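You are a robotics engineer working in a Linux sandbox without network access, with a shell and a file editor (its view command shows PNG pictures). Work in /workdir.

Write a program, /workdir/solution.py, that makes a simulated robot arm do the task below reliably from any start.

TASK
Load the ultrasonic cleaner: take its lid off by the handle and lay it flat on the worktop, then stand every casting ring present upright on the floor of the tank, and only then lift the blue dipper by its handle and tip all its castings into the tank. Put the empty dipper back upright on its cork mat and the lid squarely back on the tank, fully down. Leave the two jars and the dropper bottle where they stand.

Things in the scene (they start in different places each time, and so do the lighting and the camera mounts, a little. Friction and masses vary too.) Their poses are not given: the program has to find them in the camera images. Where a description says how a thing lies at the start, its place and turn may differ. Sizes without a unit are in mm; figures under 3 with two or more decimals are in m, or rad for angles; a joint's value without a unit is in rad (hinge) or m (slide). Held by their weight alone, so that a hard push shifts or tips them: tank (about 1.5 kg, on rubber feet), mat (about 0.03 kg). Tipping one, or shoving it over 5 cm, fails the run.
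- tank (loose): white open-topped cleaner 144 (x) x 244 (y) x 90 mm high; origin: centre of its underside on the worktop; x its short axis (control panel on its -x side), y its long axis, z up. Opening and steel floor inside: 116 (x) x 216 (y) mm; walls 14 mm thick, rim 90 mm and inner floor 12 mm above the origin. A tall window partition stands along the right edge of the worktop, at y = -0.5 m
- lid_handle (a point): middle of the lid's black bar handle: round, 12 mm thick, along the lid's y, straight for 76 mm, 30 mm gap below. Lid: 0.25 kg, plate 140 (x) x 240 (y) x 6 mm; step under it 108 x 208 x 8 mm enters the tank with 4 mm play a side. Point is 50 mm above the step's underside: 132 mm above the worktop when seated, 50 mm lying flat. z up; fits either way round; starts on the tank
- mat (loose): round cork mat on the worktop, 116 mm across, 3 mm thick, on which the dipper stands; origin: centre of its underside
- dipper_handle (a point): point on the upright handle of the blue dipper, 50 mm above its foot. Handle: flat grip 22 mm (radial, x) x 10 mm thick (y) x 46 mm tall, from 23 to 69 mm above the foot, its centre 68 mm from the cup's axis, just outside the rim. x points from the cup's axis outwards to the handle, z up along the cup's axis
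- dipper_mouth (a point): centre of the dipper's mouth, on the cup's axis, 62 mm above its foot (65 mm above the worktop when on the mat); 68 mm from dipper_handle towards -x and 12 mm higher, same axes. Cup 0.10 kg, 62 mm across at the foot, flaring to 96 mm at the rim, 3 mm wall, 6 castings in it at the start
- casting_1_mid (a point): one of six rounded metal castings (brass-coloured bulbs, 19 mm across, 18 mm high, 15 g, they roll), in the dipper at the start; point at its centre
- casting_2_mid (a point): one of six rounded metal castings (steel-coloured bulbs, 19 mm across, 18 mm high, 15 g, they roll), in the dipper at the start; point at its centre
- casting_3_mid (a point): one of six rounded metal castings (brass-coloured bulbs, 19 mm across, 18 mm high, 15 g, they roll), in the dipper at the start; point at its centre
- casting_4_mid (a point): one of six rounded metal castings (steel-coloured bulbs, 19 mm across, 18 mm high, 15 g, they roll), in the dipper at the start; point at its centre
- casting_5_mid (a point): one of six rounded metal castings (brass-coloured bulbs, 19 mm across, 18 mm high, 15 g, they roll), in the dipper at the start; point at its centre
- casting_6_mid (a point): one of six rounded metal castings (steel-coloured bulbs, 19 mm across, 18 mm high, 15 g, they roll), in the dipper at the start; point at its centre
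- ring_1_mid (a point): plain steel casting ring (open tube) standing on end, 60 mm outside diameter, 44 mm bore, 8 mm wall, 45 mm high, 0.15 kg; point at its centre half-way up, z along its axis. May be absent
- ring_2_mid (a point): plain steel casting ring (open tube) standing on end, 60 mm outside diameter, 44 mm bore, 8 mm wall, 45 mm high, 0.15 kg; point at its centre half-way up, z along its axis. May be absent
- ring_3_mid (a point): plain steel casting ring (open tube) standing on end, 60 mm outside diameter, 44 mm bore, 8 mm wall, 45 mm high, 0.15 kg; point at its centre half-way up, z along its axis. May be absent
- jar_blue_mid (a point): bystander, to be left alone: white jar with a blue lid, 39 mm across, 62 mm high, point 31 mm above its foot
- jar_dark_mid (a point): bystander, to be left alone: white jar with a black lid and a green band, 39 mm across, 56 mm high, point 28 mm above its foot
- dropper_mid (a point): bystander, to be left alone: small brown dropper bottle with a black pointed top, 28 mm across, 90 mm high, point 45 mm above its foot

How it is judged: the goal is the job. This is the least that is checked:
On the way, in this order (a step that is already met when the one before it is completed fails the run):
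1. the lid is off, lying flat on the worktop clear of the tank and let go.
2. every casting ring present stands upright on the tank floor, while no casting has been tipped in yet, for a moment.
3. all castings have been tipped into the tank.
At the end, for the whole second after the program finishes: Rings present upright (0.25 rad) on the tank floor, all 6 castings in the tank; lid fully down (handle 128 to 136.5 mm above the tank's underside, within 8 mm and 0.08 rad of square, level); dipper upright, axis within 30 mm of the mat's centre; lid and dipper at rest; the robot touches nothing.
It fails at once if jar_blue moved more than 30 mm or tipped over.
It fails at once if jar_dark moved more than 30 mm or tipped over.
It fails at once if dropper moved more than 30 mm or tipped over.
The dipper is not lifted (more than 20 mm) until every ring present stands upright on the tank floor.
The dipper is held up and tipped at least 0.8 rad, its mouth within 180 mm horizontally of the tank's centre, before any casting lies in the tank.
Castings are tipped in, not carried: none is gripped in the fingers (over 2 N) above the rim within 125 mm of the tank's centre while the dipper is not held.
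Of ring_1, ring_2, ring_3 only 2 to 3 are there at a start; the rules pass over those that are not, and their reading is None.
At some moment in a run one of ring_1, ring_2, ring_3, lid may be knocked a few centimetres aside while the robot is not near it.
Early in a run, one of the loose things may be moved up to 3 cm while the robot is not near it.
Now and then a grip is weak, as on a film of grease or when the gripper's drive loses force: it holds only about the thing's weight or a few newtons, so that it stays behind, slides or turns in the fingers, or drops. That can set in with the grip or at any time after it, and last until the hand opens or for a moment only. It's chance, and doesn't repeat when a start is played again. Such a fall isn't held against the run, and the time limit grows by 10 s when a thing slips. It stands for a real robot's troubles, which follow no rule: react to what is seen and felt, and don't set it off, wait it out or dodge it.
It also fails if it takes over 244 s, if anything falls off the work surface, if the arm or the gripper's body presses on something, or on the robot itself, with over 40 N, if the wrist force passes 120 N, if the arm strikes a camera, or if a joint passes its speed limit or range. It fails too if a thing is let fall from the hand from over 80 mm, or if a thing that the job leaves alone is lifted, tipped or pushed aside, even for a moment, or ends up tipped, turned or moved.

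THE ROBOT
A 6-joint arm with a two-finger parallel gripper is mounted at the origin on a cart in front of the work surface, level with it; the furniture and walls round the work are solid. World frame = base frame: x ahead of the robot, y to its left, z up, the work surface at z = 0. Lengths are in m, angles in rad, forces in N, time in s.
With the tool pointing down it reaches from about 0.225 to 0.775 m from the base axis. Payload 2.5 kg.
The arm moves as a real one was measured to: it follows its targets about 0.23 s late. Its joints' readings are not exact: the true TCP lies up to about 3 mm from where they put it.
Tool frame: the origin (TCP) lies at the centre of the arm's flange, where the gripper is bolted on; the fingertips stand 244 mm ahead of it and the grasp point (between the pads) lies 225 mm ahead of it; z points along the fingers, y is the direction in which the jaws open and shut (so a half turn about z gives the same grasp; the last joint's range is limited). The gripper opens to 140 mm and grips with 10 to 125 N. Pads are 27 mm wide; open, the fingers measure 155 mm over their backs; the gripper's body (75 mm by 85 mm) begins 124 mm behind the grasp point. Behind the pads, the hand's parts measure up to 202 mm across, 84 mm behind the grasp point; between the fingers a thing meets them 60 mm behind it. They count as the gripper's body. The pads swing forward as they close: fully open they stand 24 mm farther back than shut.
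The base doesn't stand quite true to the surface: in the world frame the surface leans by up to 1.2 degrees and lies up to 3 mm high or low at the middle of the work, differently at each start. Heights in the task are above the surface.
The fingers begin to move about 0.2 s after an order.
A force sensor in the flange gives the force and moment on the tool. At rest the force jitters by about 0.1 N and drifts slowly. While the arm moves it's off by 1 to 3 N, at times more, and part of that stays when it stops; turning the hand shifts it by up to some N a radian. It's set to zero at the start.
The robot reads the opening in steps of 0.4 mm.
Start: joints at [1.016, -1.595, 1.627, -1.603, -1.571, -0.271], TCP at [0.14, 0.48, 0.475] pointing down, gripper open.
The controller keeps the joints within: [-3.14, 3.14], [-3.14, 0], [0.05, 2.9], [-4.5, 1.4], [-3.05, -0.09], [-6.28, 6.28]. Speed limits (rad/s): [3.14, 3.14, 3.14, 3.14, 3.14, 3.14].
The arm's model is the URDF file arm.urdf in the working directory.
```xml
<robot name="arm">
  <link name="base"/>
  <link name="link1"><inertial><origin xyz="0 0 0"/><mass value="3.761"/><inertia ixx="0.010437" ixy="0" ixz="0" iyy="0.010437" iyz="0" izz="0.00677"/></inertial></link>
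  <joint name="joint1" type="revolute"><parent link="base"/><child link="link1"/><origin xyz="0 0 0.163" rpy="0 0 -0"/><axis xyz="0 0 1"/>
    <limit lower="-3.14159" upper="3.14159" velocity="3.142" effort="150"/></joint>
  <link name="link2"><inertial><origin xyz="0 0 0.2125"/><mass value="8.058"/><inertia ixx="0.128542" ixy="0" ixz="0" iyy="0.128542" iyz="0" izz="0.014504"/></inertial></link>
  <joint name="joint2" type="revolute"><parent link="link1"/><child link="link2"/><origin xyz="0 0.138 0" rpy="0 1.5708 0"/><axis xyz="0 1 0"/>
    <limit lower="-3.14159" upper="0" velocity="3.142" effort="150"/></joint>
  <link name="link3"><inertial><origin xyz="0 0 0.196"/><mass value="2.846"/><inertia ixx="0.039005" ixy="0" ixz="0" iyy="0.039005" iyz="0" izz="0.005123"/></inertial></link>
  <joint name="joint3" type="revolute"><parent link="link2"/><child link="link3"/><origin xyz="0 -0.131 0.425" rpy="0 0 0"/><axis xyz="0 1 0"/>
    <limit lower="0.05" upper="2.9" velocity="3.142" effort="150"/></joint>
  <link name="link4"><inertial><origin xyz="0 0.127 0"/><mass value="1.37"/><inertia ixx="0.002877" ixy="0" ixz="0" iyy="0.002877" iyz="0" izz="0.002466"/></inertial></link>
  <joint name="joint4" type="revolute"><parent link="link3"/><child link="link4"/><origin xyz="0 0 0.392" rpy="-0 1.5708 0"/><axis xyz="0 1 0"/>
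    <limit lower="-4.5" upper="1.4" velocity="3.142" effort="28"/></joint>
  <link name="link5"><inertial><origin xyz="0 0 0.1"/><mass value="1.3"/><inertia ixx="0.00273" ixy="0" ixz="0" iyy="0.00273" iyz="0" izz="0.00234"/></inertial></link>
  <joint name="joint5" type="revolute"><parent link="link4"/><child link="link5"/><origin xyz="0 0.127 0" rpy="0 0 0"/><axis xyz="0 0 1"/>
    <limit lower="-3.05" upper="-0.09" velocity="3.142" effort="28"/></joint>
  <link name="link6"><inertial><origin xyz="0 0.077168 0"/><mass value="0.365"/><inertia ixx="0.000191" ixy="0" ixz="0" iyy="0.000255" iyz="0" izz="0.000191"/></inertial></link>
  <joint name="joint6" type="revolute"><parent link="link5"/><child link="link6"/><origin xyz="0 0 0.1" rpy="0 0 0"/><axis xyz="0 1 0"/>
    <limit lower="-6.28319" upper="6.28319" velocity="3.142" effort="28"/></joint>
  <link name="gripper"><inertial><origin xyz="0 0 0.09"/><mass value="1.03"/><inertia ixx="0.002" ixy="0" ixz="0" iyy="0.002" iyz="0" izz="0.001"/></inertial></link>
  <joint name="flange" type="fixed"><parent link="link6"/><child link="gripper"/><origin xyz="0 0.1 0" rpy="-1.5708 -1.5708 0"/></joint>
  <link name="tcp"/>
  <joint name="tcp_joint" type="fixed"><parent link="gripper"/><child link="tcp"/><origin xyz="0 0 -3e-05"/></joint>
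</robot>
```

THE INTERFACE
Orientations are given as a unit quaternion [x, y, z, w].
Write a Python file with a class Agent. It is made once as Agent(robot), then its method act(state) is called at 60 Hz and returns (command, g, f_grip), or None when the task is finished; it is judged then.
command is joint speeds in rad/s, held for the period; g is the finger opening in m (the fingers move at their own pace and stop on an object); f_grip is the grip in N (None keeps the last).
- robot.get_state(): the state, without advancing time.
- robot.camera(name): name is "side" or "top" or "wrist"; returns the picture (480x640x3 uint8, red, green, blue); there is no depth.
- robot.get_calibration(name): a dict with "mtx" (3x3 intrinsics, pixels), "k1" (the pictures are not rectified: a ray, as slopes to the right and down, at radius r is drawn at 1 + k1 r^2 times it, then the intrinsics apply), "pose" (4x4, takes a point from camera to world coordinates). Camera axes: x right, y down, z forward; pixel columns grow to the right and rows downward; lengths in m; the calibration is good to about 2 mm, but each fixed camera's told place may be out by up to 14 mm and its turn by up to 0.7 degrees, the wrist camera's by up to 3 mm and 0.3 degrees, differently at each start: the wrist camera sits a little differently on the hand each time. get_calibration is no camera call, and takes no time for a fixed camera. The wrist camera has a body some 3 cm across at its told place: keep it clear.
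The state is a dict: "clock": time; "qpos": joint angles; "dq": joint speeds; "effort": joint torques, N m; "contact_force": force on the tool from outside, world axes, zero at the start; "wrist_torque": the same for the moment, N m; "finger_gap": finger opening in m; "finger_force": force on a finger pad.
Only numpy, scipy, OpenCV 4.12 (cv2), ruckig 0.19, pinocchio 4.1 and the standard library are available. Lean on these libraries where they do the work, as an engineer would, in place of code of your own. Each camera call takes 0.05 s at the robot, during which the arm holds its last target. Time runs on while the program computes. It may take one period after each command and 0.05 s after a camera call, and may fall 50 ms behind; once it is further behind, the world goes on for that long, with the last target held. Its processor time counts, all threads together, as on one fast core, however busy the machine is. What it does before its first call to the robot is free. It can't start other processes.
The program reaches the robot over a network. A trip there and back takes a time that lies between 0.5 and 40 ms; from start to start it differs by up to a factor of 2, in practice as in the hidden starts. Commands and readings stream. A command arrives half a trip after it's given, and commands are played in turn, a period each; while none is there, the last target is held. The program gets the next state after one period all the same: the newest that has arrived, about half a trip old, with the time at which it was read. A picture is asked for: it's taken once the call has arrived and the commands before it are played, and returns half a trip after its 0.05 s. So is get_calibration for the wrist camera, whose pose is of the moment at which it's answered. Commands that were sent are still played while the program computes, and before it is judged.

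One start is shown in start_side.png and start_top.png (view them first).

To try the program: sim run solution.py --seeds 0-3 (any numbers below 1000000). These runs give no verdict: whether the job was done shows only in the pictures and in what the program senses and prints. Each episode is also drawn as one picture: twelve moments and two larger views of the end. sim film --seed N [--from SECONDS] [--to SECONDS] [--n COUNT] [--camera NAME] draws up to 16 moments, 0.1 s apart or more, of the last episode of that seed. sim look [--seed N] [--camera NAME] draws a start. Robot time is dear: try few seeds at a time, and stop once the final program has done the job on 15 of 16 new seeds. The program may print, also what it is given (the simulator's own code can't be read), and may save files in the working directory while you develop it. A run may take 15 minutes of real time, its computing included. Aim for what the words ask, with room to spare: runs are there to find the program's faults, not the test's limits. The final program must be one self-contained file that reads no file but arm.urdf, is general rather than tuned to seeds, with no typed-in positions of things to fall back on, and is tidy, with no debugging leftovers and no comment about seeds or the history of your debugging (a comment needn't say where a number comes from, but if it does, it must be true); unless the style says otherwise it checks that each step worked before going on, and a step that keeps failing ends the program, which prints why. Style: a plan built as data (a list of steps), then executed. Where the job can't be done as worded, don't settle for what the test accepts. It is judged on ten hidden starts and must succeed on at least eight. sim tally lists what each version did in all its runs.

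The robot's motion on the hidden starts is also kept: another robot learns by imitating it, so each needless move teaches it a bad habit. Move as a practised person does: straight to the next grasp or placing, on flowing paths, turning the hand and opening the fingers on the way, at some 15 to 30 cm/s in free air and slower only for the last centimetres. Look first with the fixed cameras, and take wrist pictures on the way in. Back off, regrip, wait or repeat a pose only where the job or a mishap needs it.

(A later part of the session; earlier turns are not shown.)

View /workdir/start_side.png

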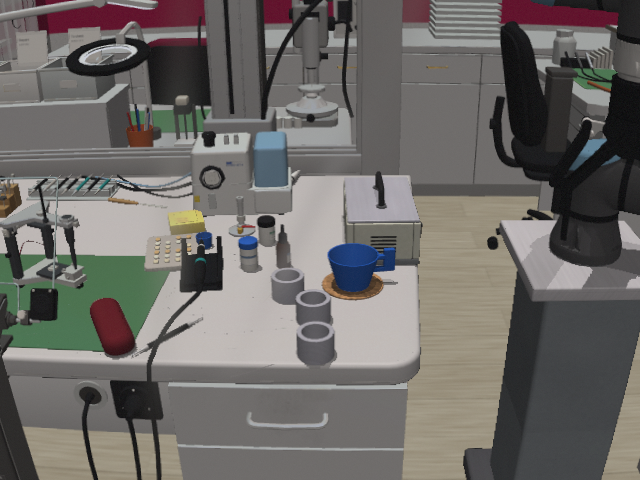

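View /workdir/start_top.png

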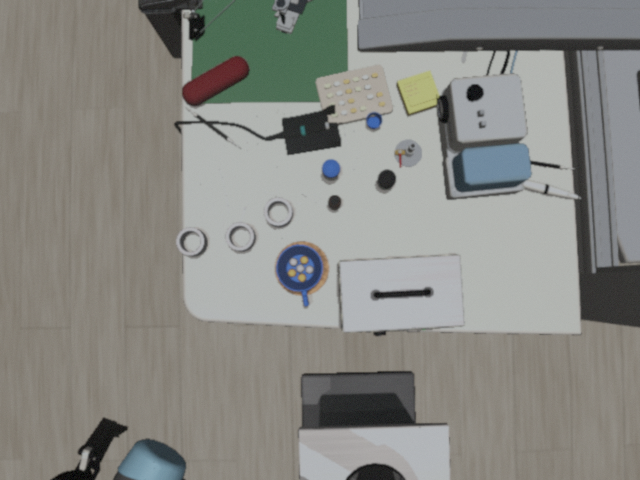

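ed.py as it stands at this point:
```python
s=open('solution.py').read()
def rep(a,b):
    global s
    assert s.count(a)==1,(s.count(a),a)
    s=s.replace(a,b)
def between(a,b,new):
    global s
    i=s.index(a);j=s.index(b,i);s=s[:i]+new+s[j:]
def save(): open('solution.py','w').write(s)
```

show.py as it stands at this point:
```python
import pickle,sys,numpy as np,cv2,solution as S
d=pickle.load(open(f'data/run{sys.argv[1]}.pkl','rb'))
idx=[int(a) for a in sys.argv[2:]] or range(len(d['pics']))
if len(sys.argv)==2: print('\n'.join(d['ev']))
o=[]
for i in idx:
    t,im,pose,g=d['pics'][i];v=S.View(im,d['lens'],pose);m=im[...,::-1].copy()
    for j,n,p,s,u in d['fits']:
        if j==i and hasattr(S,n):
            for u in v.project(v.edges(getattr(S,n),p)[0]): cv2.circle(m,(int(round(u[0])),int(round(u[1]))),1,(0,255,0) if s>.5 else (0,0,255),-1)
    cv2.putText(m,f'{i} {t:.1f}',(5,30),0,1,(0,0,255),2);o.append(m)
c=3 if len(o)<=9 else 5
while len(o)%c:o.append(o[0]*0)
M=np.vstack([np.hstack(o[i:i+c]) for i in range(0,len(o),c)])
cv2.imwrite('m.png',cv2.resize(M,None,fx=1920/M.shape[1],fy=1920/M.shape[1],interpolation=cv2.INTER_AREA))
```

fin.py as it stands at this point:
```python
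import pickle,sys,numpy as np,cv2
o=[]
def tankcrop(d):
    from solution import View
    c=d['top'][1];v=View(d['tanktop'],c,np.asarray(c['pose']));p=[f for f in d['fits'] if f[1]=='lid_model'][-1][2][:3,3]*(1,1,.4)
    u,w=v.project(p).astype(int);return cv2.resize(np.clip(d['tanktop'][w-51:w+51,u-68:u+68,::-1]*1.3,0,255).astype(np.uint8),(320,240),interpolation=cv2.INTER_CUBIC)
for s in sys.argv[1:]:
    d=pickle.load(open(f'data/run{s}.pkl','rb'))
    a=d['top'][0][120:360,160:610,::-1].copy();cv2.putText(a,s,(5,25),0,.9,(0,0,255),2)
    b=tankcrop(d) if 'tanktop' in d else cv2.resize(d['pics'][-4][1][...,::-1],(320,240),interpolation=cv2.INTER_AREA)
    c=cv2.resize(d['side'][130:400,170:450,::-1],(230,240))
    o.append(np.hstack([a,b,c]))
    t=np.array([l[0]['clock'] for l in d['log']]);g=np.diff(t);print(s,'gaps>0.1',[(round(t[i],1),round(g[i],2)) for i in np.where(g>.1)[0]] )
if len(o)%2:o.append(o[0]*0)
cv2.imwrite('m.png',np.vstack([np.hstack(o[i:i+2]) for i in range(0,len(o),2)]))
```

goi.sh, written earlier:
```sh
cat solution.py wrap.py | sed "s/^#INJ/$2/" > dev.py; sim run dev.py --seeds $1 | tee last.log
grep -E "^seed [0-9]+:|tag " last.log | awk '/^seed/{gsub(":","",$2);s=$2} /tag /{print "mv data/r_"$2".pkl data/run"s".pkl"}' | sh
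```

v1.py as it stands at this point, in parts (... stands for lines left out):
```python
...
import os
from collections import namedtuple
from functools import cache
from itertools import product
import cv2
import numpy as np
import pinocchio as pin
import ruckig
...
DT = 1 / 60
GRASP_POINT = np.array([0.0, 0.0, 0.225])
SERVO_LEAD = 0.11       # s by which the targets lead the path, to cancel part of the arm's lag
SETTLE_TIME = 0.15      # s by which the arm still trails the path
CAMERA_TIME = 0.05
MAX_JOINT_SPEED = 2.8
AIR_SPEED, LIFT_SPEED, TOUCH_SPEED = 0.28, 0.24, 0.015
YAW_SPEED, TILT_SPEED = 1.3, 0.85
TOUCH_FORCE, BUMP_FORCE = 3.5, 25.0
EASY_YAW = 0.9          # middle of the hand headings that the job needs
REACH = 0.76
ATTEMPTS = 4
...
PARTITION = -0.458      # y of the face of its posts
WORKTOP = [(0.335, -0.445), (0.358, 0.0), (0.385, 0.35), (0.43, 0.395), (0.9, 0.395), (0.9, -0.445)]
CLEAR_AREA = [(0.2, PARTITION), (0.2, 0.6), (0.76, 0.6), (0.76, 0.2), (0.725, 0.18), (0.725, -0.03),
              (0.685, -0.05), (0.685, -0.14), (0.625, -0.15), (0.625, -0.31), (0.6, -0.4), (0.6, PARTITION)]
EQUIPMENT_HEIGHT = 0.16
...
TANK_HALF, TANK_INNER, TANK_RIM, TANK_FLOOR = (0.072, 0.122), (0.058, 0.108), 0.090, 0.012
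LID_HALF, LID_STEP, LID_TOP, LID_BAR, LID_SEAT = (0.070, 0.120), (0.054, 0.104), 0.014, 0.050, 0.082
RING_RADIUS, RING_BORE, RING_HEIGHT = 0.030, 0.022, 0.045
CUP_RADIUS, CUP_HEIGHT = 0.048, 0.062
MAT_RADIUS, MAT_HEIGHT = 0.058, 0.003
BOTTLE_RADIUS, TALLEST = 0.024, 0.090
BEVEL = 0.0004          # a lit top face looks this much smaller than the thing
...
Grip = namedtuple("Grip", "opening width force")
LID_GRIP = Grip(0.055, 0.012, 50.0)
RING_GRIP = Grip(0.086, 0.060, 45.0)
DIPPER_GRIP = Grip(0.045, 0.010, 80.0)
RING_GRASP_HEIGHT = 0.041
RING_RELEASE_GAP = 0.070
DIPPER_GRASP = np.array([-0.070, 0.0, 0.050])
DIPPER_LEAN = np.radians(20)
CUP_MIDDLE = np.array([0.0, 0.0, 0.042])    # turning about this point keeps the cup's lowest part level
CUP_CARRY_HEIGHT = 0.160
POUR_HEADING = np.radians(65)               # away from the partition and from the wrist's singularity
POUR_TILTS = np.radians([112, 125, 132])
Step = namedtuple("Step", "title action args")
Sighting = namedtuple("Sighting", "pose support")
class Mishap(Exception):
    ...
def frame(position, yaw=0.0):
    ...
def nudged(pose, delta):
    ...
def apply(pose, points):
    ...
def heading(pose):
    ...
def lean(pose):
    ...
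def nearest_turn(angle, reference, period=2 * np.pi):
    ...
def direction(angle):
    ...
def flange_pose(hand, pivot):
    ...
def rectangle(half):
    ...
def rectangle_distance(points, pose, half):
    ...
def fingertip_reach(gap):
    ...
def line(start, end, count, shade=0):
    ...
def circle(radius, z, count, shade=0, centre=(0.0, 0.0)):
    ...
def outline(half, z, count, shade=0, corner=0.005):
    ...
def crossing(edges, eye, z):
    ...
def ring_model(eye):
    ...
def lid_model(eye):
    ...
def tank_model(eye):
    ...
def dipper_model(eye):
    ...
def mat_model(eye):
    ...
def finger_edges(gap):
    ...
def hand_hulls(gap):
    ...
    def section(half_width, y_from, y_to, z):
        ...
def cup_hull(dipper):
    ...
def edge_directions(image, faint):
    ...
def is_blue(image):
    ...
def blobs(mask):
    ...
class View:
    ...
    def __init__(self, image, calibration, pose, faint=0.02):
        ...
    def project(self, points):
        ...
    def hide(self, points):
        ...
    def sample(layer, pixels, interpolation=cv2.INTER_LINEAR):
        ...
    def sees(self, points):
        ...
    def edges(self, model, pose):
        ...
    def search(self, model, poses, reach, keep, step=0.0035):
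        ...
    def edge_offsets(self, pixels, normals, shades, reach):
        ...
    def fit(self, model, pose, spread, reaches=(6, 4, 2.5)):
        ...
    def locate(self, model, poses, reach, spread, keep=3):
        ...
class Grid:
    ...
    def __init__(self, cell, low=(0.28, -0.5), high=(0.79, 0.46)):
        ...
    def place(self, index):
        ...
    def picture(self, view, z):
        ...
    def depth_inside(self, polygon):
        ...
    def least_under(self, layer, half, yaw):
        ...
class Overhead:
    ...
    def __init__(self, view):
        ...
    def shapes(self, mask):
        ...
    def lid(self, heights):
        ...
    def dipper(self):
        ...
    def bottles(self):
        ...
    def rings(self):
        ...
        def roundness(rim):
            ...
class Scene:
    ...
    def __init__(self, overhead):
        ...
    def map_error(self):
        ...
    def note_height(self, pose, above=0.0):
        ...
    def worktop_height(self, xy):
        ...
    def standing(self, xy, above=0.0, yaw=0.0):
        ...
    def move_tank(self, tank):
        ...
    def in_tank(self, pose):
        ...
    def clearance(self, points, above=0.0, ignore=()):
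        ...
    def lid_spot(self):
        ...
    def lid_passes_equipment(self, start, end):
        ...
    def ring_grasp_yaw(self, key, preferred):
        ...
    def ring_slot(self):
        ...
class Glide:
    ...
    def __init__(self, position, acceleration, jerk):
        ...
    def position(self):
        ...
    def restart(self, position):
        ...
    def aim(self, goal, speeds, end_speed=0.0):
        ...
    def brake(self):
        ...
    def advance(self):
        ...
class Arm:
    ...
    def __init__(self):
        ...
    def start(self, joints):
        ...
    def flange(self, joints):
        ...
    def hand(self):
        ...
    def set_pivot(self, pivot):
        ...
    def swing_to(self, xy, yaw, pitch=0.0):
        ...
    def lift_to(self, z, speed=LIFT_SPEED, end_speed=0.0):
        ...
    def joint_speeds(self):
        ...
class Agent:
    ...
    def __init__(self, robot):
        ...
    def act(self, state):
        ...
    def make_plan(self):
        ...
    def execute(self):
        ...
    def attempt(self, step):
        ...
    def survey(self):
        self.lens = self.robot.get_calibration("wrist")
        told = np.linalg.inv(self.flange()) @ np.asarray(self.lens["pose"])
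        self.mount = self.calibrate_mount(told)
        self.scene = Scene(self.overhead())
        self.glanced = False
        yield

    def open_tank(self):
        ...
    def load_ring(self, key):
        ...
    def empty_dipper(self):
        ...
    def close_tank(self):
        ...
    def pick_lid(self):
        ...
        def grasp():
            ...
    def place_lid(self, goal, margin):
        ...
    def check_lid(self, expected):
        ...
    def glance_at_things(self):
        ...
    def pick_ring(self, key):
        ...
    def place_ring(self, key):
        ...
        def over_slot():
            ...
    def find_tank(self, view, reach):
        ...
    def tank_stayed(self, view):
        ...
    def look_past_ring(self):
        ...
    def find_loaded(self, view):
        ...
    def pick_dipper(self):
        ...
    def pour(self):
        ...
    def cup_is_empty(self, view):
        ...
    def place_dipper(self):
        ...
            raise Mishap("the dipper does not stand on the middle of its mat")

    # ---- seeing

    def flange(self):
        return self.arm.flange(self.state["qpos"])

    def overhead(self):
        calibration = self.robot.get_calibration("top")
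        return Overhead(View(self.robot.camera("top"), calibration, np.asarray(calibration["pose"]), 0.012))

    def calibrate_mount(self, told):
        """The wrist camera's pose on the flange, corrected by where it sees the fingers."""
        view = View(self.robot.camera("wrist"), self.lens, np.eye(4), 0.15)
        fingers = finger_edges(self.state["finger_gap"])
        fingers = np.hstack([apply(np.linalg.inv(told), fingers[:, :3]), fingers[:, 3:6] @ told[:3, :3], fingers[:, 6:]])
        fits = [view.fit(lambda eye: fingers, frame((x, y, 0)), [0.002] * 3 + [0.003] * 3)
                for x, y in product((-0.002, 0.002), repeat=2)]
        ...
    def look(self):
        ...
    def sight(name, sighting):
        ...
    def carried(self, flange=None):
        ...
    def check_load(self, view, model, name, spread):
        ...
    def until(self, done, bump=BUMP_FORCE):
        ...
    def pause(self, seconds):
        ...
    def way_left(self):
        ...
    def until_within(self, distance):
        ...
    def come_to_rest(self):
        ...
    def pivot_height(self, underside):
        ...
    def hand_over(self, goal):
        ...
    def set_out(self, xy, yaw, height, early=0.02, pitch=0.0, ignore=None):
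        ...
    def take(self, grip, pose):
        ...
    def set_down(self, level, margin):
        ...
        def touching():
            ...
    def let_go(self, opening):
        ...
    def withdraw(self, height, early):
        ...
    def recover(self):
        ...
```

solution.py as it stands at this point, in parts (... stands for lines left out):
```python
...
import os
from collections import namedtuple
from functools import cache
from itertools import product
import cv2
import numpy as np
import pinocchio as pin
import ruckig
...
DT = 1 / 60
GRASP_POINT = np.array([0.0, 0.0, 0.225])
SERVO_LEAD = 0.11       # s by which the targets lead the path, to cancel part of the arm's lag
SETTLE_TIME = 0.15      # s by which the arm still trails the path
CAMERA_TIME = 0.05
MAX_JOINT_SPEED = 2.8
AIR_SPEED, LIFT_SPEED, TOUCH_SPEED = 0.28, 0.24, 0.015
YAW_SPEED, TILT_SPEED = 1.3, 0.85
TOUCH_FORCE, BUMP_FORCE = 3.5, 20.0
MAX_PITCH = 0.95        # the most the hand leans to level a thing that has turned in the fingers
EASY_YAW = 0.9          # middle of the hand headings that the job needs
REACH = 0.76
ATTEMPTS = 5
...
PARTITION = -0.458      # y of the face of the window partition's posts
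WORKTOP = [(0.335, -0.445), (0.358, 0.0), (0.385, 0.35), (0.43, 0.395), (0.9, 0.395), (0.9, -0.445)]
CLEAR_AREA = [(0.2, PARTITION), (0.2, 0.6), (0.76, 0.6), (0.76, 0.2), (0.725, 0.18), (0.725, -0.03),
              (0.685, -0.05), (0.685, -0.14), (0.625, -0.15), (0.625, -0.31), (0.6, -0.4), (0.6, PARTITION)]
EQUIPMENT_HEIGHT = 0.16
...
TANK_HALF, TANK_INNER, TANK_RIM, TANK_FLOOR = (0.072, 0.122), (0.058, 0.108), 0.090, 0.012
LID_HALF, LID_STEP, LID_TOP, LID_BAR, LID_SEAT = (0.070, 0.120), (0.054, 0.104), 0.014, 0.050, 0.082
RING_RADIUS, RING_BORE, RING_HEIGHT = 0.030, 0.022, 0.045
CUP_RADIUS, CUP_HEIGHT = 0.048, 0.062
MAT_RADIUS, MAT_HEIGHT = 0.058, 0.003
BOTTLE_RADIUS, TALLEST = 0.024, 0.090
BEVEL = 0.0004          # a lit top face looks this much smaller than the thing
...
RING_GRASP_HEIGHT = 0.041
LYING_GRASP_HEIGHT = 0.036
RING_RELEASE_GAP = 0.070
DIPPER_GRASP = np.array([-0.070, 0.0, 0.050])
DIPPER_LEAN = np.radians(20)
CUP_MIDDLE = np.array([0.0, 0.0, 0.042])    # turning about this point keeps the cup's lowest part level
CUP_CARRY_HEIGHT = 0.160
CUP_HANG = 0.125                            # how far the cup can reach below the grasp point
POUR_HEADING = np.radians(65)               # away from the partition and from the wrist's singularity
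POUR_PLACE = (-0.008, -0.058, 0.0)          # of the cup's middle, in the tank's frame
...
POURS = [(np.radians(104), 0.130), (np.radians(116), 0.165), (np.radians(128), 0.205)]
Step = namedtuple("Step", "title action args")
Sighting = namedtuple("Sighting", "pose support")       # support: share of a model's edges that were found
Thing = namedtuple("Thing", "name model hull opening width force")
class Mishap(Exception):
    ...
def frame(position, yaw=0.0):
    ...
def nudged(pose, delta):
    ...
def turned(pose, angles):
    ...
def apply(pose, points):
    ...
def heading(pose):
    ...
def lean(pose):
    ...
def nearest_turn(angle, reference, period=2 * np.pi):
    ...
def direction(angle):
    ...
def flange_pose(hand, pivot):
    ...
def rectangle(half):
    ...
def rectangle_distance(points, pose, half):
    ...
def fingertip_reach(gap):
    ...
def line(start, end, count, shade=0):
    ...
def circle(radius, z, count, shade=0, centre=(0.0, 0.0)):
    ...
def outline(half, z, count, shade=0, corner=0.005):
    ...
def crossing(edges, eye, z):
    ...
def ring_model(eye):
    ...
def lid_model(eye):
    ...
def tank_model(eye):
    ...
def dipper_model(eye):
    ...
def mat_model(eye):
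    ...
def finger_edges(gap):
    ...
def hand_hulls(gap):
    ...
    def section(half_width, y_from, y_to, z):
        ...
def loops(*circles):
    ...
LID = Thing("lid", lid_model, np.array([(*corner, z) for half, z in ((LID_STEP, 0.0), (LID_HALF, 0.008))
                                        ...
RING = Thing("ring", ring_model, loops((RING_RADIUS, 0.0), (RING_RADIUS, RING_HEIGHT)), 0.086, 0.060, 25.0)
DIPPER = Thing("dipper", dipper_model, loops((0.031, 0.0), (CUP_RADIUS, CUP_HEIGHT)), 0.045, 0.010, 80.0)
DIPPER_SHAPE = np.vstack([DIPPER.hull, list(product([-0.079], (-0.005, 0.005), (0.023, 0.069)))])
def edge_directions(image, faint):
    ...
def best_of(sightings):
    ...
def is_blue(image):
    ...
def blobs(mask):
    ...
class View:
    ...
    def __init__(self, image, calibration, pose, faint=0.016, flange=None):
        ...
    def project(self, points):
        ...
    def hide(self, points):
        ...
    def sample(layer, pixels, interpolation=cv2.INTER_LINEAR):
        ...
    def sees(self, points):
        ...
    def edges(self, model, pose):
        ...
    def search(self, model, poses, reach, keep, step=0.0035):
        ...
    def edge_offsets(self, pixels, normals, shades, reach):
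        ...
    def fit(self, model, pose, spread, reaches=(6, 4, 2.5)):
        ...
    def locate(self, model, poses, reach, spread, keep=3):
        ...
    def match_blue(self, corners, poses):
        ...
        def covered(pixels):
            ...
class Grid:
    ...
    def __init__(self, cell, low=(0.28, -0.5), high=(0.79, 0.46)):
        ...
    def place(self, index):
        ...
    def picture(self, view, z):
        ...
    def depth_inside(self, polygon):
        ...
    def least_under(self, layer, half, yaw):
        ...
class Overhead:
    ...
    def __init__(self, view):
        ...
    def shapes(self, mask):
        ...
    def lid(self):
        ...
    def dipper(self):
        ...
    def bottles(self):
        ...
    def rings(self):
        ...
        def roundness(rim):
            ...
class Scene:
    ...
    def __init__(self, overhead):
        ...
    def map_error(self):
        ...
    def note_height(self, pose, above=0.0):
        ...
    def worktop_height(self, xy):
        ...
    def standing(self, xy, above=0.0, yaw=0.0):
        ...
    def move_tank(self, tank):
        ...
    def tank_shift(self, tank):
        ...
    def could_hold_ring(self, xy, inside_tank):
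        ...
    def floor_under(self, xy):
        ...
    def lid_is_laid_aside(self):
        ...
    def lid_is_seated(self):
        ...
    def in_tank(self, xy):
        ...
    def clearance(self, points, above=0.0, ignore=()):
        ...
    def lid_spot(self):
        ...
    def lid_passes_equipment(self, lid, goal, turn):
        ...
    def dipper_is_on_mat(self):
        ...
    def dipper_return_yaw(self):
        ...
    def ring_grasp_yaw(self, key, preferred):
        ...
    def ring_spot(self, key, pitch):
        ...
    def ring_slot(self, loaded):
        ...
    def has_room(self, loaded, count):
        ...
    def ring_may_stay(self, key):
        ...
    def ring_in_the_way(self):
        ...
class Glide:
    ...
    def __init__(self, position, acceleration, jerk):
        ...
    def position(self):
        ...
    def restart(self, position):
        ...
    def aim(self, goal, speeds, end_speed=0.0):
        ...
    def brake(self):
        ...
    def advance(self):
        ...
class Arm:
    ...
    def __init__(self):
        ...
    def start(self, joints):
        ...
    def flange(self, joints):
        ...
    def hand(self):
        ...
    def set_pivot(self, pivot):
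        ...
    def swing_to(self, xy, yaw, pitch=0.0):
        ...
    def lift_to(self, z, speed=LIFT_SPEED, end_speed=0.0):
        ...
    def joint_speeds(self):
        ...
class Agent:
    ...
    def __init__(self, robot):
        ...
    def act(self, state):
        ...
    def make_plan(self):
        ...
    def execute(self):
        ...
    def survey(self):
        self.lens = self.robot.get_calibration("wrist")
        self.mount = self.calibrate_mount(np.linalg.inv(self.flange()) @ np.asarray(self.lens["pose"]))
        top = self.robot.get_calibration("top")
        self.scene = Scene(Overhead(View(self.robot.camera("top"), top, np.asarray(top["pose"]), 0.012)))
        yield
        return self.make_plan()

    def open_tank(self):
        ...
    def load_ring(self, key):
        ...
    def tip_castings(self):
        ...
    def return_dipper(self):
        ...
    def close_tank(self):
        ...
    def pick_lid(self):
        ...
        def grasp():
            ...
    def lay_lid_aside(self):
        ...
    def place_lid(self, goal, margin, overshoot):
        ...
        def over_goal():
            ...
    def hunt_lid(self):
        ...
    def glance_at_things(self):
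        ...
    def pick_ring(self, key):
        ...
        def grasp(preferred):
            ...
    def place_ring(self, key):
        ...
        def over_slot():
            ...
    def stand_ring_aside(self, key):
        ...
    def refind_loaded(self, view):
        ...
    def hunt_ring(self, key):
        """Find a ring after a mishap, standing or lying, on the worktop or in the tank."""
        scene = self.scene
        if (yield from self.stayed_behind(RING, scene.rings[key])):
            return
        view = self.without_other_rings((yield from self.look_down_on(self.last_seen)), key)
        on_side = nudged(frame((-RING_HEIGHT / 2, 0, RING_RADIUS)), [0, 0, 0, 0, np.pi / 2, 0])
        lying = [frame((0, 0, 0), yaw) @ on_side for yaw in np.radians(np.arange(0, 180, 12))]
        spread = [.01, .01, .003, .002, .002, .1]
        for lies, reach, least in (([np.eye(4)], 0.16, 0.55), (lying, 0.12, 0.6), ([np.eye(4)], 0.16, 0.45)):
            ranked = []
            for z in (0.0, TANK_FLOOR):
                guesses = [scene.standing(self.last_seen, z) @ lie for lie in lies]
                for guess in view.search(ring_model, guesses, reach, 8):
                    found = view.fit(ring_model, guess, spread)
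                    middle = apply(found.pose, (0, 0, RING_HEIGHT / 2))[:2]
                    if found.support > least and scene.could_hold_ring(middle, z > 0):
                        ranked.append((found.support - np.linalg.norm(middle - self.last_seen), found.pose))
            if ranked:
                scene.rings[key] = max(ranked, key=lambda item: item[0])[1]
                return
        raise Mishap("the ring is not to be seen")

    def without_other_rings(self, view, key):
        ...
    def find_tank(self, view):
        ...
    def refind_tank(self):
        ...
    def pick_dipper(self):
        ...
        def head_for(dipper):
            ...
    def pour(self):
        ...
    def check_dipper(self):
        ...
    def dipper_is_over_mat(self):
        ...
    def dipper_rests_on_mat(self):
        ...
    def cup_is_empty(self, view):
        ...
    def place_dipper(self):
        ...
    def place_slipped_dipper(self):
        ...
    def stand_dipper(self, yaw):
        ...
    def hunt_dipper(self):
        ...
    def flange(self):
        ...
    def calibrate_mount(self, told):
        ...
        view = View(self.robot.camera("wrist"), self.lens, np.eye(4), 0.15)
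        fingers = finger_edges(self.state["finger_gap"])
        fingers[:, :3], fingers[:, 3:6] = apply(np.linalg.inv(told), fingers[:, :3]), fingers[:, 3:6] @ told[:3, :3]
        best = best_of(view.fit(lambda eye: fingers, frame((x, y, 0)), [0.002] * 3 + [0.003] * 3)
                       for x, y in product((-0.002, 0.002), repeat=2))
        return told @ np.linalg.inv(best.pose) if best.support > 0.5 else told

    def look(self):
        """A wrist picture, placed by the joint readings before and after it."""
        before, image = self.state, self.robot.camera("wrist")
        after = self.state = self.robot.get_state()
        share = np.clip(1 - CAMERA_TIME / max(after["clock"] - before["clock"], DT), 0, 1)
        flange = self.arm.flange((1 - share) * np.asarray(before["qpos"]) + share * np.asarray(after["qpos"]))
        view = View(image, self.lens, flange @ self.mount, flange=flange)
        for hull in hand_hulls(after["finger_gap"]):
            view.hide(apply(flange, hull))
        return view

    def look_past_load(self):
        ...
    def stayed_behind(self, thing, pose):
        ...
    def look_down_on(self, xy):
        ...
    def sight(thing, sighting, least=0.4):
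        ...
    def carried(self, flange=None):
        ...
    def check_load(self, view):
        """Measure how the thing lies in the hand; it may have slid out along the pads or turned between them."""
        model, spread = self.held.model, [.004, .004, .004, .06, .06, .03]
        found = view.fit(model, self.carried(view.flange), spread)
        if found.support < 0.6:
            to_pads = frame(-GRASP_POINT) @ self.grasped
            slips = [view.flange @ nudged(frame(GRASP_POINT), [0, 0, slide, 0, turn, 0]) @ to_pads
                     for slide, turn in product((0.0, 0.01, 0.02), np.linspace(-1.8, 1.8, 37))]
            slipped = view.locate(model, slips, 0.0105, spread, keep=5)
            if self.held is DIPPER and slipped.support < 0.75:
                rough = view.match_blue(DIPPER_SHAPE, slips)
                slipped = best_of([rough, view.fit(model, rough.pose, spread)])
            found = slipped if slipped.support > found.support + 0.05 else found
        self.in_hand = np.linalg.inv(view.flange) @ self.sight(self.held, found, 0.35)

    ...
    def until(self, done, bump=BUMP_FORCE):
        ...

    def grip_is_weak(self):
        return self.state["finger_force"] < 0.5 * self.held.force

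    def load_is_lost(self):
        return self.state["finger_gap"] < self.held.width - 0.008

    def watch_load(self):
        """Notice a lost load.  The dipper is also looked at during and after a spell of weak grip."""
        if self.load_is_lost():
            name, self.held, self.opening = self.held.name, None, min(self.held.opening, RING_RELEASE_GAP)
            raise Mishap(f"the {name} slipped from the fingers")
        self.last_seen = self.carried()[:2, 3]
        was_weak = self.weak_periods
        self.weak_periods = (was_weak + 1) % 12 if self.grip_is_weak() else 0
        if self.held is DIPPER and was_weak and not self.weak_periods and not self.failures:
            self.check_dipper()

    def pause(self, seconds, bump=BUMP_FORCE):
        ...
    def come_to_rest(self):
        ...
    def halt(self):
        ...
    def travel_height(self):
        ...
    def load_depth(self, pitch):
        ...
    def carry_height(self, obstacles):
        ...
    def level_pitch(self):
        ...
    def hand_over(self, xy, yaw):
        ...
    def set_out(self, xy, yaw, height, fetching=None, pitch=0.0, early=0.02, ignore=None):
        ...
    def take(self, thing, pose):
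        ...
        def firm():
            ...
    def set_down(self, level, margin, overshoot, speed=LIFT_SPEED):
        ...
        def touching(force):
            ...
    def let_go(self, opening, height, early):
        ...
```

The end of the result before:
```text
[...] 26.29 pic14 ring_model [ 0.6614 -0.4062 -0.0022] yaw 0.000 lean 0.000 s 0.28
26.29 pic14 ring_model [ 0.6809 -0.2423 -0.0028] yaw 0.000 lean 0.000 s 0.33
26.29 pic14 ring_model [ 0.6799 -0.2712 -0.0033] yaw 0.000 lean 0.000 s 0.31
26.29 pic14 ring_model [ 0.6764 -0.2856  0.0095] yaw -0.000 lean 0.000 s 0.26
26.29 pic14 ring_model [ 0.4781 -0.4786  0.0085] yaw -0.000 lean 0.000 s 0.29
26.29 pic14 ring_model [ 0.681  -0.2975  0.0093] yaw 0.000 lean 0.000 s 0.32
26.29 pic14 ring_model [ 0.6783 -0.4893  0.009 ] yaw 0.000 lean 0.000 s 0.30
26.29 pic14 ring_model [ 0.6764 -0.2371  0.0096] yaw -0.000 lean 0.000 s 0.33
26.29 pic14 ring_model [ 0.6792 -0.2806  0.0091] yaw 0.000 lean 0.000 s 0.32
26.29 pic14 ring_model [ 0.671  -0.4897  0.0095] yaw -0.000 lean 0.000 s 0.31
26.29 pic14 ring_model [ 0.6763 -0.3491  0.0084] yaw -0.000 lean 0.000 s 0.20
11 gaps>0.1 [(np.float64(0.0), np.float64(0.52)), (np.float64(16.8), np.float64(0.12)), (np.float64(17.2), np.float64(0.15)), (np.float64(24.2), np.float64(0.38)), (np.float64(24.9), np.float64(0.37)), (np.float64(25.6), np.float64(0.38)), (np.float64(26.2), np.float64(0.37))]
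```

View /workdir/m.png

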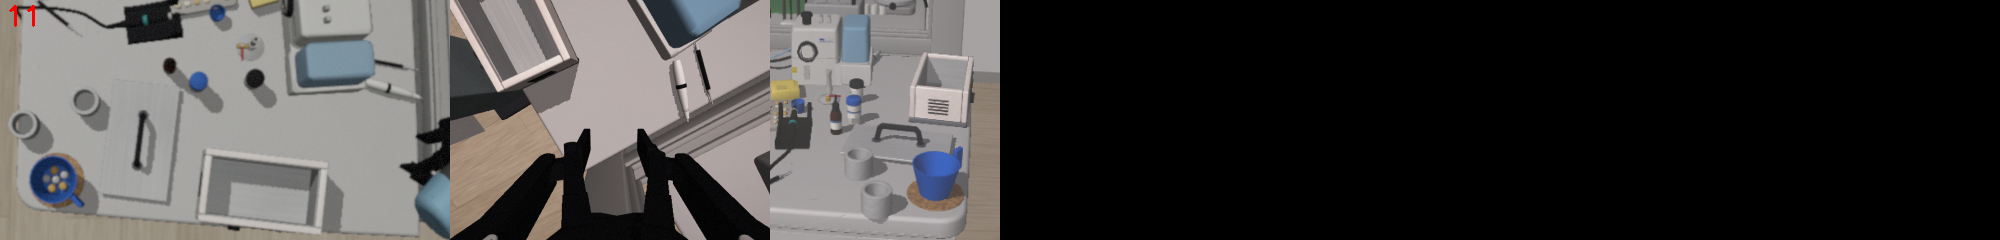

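```bash
cd /workdir; cat > e7.py <<'E'
from ed import *
rep('''        top = self.robot.get_calibration("top")
        self.scene = Scene(Overhead(View(self.robot.camera("top"), top, np.asarray(top["pose"]), 0.012)))
''','''        self.scene = Scene(self.overhead())
''')
rep('''    def look(self):
''','''    def overhead(self):
        top = self.robot.get_calibration("top")
        return Overhead(View(self.robot.camera("top"), top, np.asarray(top["pose"]), 0.012))

    def look(self):
''')
rep('''        raise Mishap("the ring is not to be seen")
''','''        others = [ring for other, ring in {**scene.rings, **scene.loaded}.items() if other != key]
        for ring in self.overhead().rings():        # the next attempt looks where the top camera shows a stray one
            place = ring[:2, 3] + scene.map_error()
            if all(np.linalg.norm(place - other[:2, 3]) > 0.04 for other in others):
                self.last_seen = place
                break
        raise Mishap("the ring is not to be seen")
''')
rep('''        self.in_hand = np.linalg.inv(view.flange) @ self.sight(self.held, found, 0.35)
''','''        least = 0.35 if self.held is DIPPER else 0.46
        if found.support < least and self.grip_is_weak():
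            self.give_up_load()
        self.in_hand = np.linalg.inv(view.flange) @ self.sight(self.held, found, least)
''')
rep('''    def watch_load(self):
        """Notice a lost load.  The dipper is also looked at during and after a spell of weak grip."""
        if self.load_is_lost():
            name, self.held, self.opening = self.held.name, None, min(self.held.opening, RING_RELEASE_GAP)
            raise Mishap(f"the {name} slipped from the fingers")
''','''    def give_up_load(self):
        name, self.held, self.opening = self.held.name, None, min(self.held.opening, RING_RELEASE_GAP)
        raise Mishap(f"the {name} slipped from the fingers")

    def watch_load(self):
        """Notice a lost load.  The dipper is also looked at during and after a spell of weak grip."""
        if self.load_is_lost():
            self.give_up_load()
''')
save()
E
python e7.py; awk 'length>120{print FILENAME":"FNR": "length}' solution.py; sh goi.sh 11 "INJ={'2310e2':[(3,0.15,9,0.063,10)]};INWARD={'2310e2':(0,0.0,-0.080)}"; python show.py 11 | grep -E "ring|tank|TOUCH" | awk '$NF>0.45 || /TOUCH/' | cut -c1-100; python fin.py 11
```

View /workdir/m.png

```text
seed 11: ran (44.24 s, 0.52 s of it while the program computed)
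  peaks (forces smoothed over 0.04 s; joint_speed as a share of its limit): {'wrist_N': 16.44, 'joint_speed': 0.57}
  printed:
    18.9 inject (3, 0.15, 9, 0.063, 10) [ 0.5587  0.3814 -0.0073]
    21.6 s, stand ring 2 in the tank: the ring slipped from the fingers
    Done.
    tag 2310e2
seed 11 drawn, picture: /workdir/pics/film_93_11.png
1 run
1.93 pic0 ring_model [ 0.5574  0.3824 -0.0022] yaw 0.000 lean 0.000 s 0.67
7.98 TOUCH err -3.8 mm at [ 0.476   0.128  -0.0073]
10.13 pic5 ring_model [ 0.6214  0.2608 -0.0051] yaw 0.000 lean 0.000 s 0.60
13.57 pic6 ring_model [ 0.4355 -0.1104  0.1068] yaw -0.001 lean 0.027 s 0.83
13.57 pic6 tank_model [ 0.4274 -0.1069 -0.0048] yaw -0.101 lean 0.011 s 0.54
13.57 pic6 tank_model [ 0.4265 -0.1074 -0.0055] yaw -0.101 lean 0.011 s 0.65
14.77 TOUCH err -0.7 mm at [ 0.4263 -0.1165  0.0069]
15.50 pic7 ring_model [ 0.4266 -0.1167  0.0082] yaw -0.000 lean 0.025 s 0.86
17.48 pic8 ring_model [ 0.5588  0.3815 -0.0076] yaw 0.000 lean 0.000 s 0.66
22.84 pic10 ring_model [ 0.4265 -0.1166  0.0016] yaw 0.000 lean 0.000 s 0.93
22.84 pic10 ring_model [ 0.4265 -0.1166  0.0016] yaw -0.000 lean 0.000 s 0.92
22.84 pic10 ring_model [ 0.4265 -0.1166  0.0017] yaw 0.000 lean 0.000 s 0.93
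22.84 pic10 ring_model [ 0.4265 -0.1166  0.0016] yaw 0.000 lean 0.000 s 0.93
22.84 pic10 ring_model [ 0.4265 -0.1162  0.0052] yaw 0.000 lean 0.000 s 0.94
22.84 pic10 ring_model [ 0.4265 -0.1162  0.0052] yaw -0.000 lean 0.000 s 0.94
22.84 pic10 ring_model [ 0.4266 -0.1162  0.0044] yaw 0.000 lean 0.000 s 0.66
22.84 pic10 ring_model [ 0.426 -0.116  0.005] yaw -0.000 lean 0.000 s 0.50
34.54 TOUCH err 1.2 mm at [ 0.4459  0.3172 -0.0024]
41.72 TOUCH err -6.1 mm at [ 0.427  -0.1051  0.0746]
11 gaps>0.1 [(np.float64(0.0), np.float64(0.51)), (np.float64(21.5), np.float64(0.12)), (np.float64(22.8), np.float64(0.15))]
```

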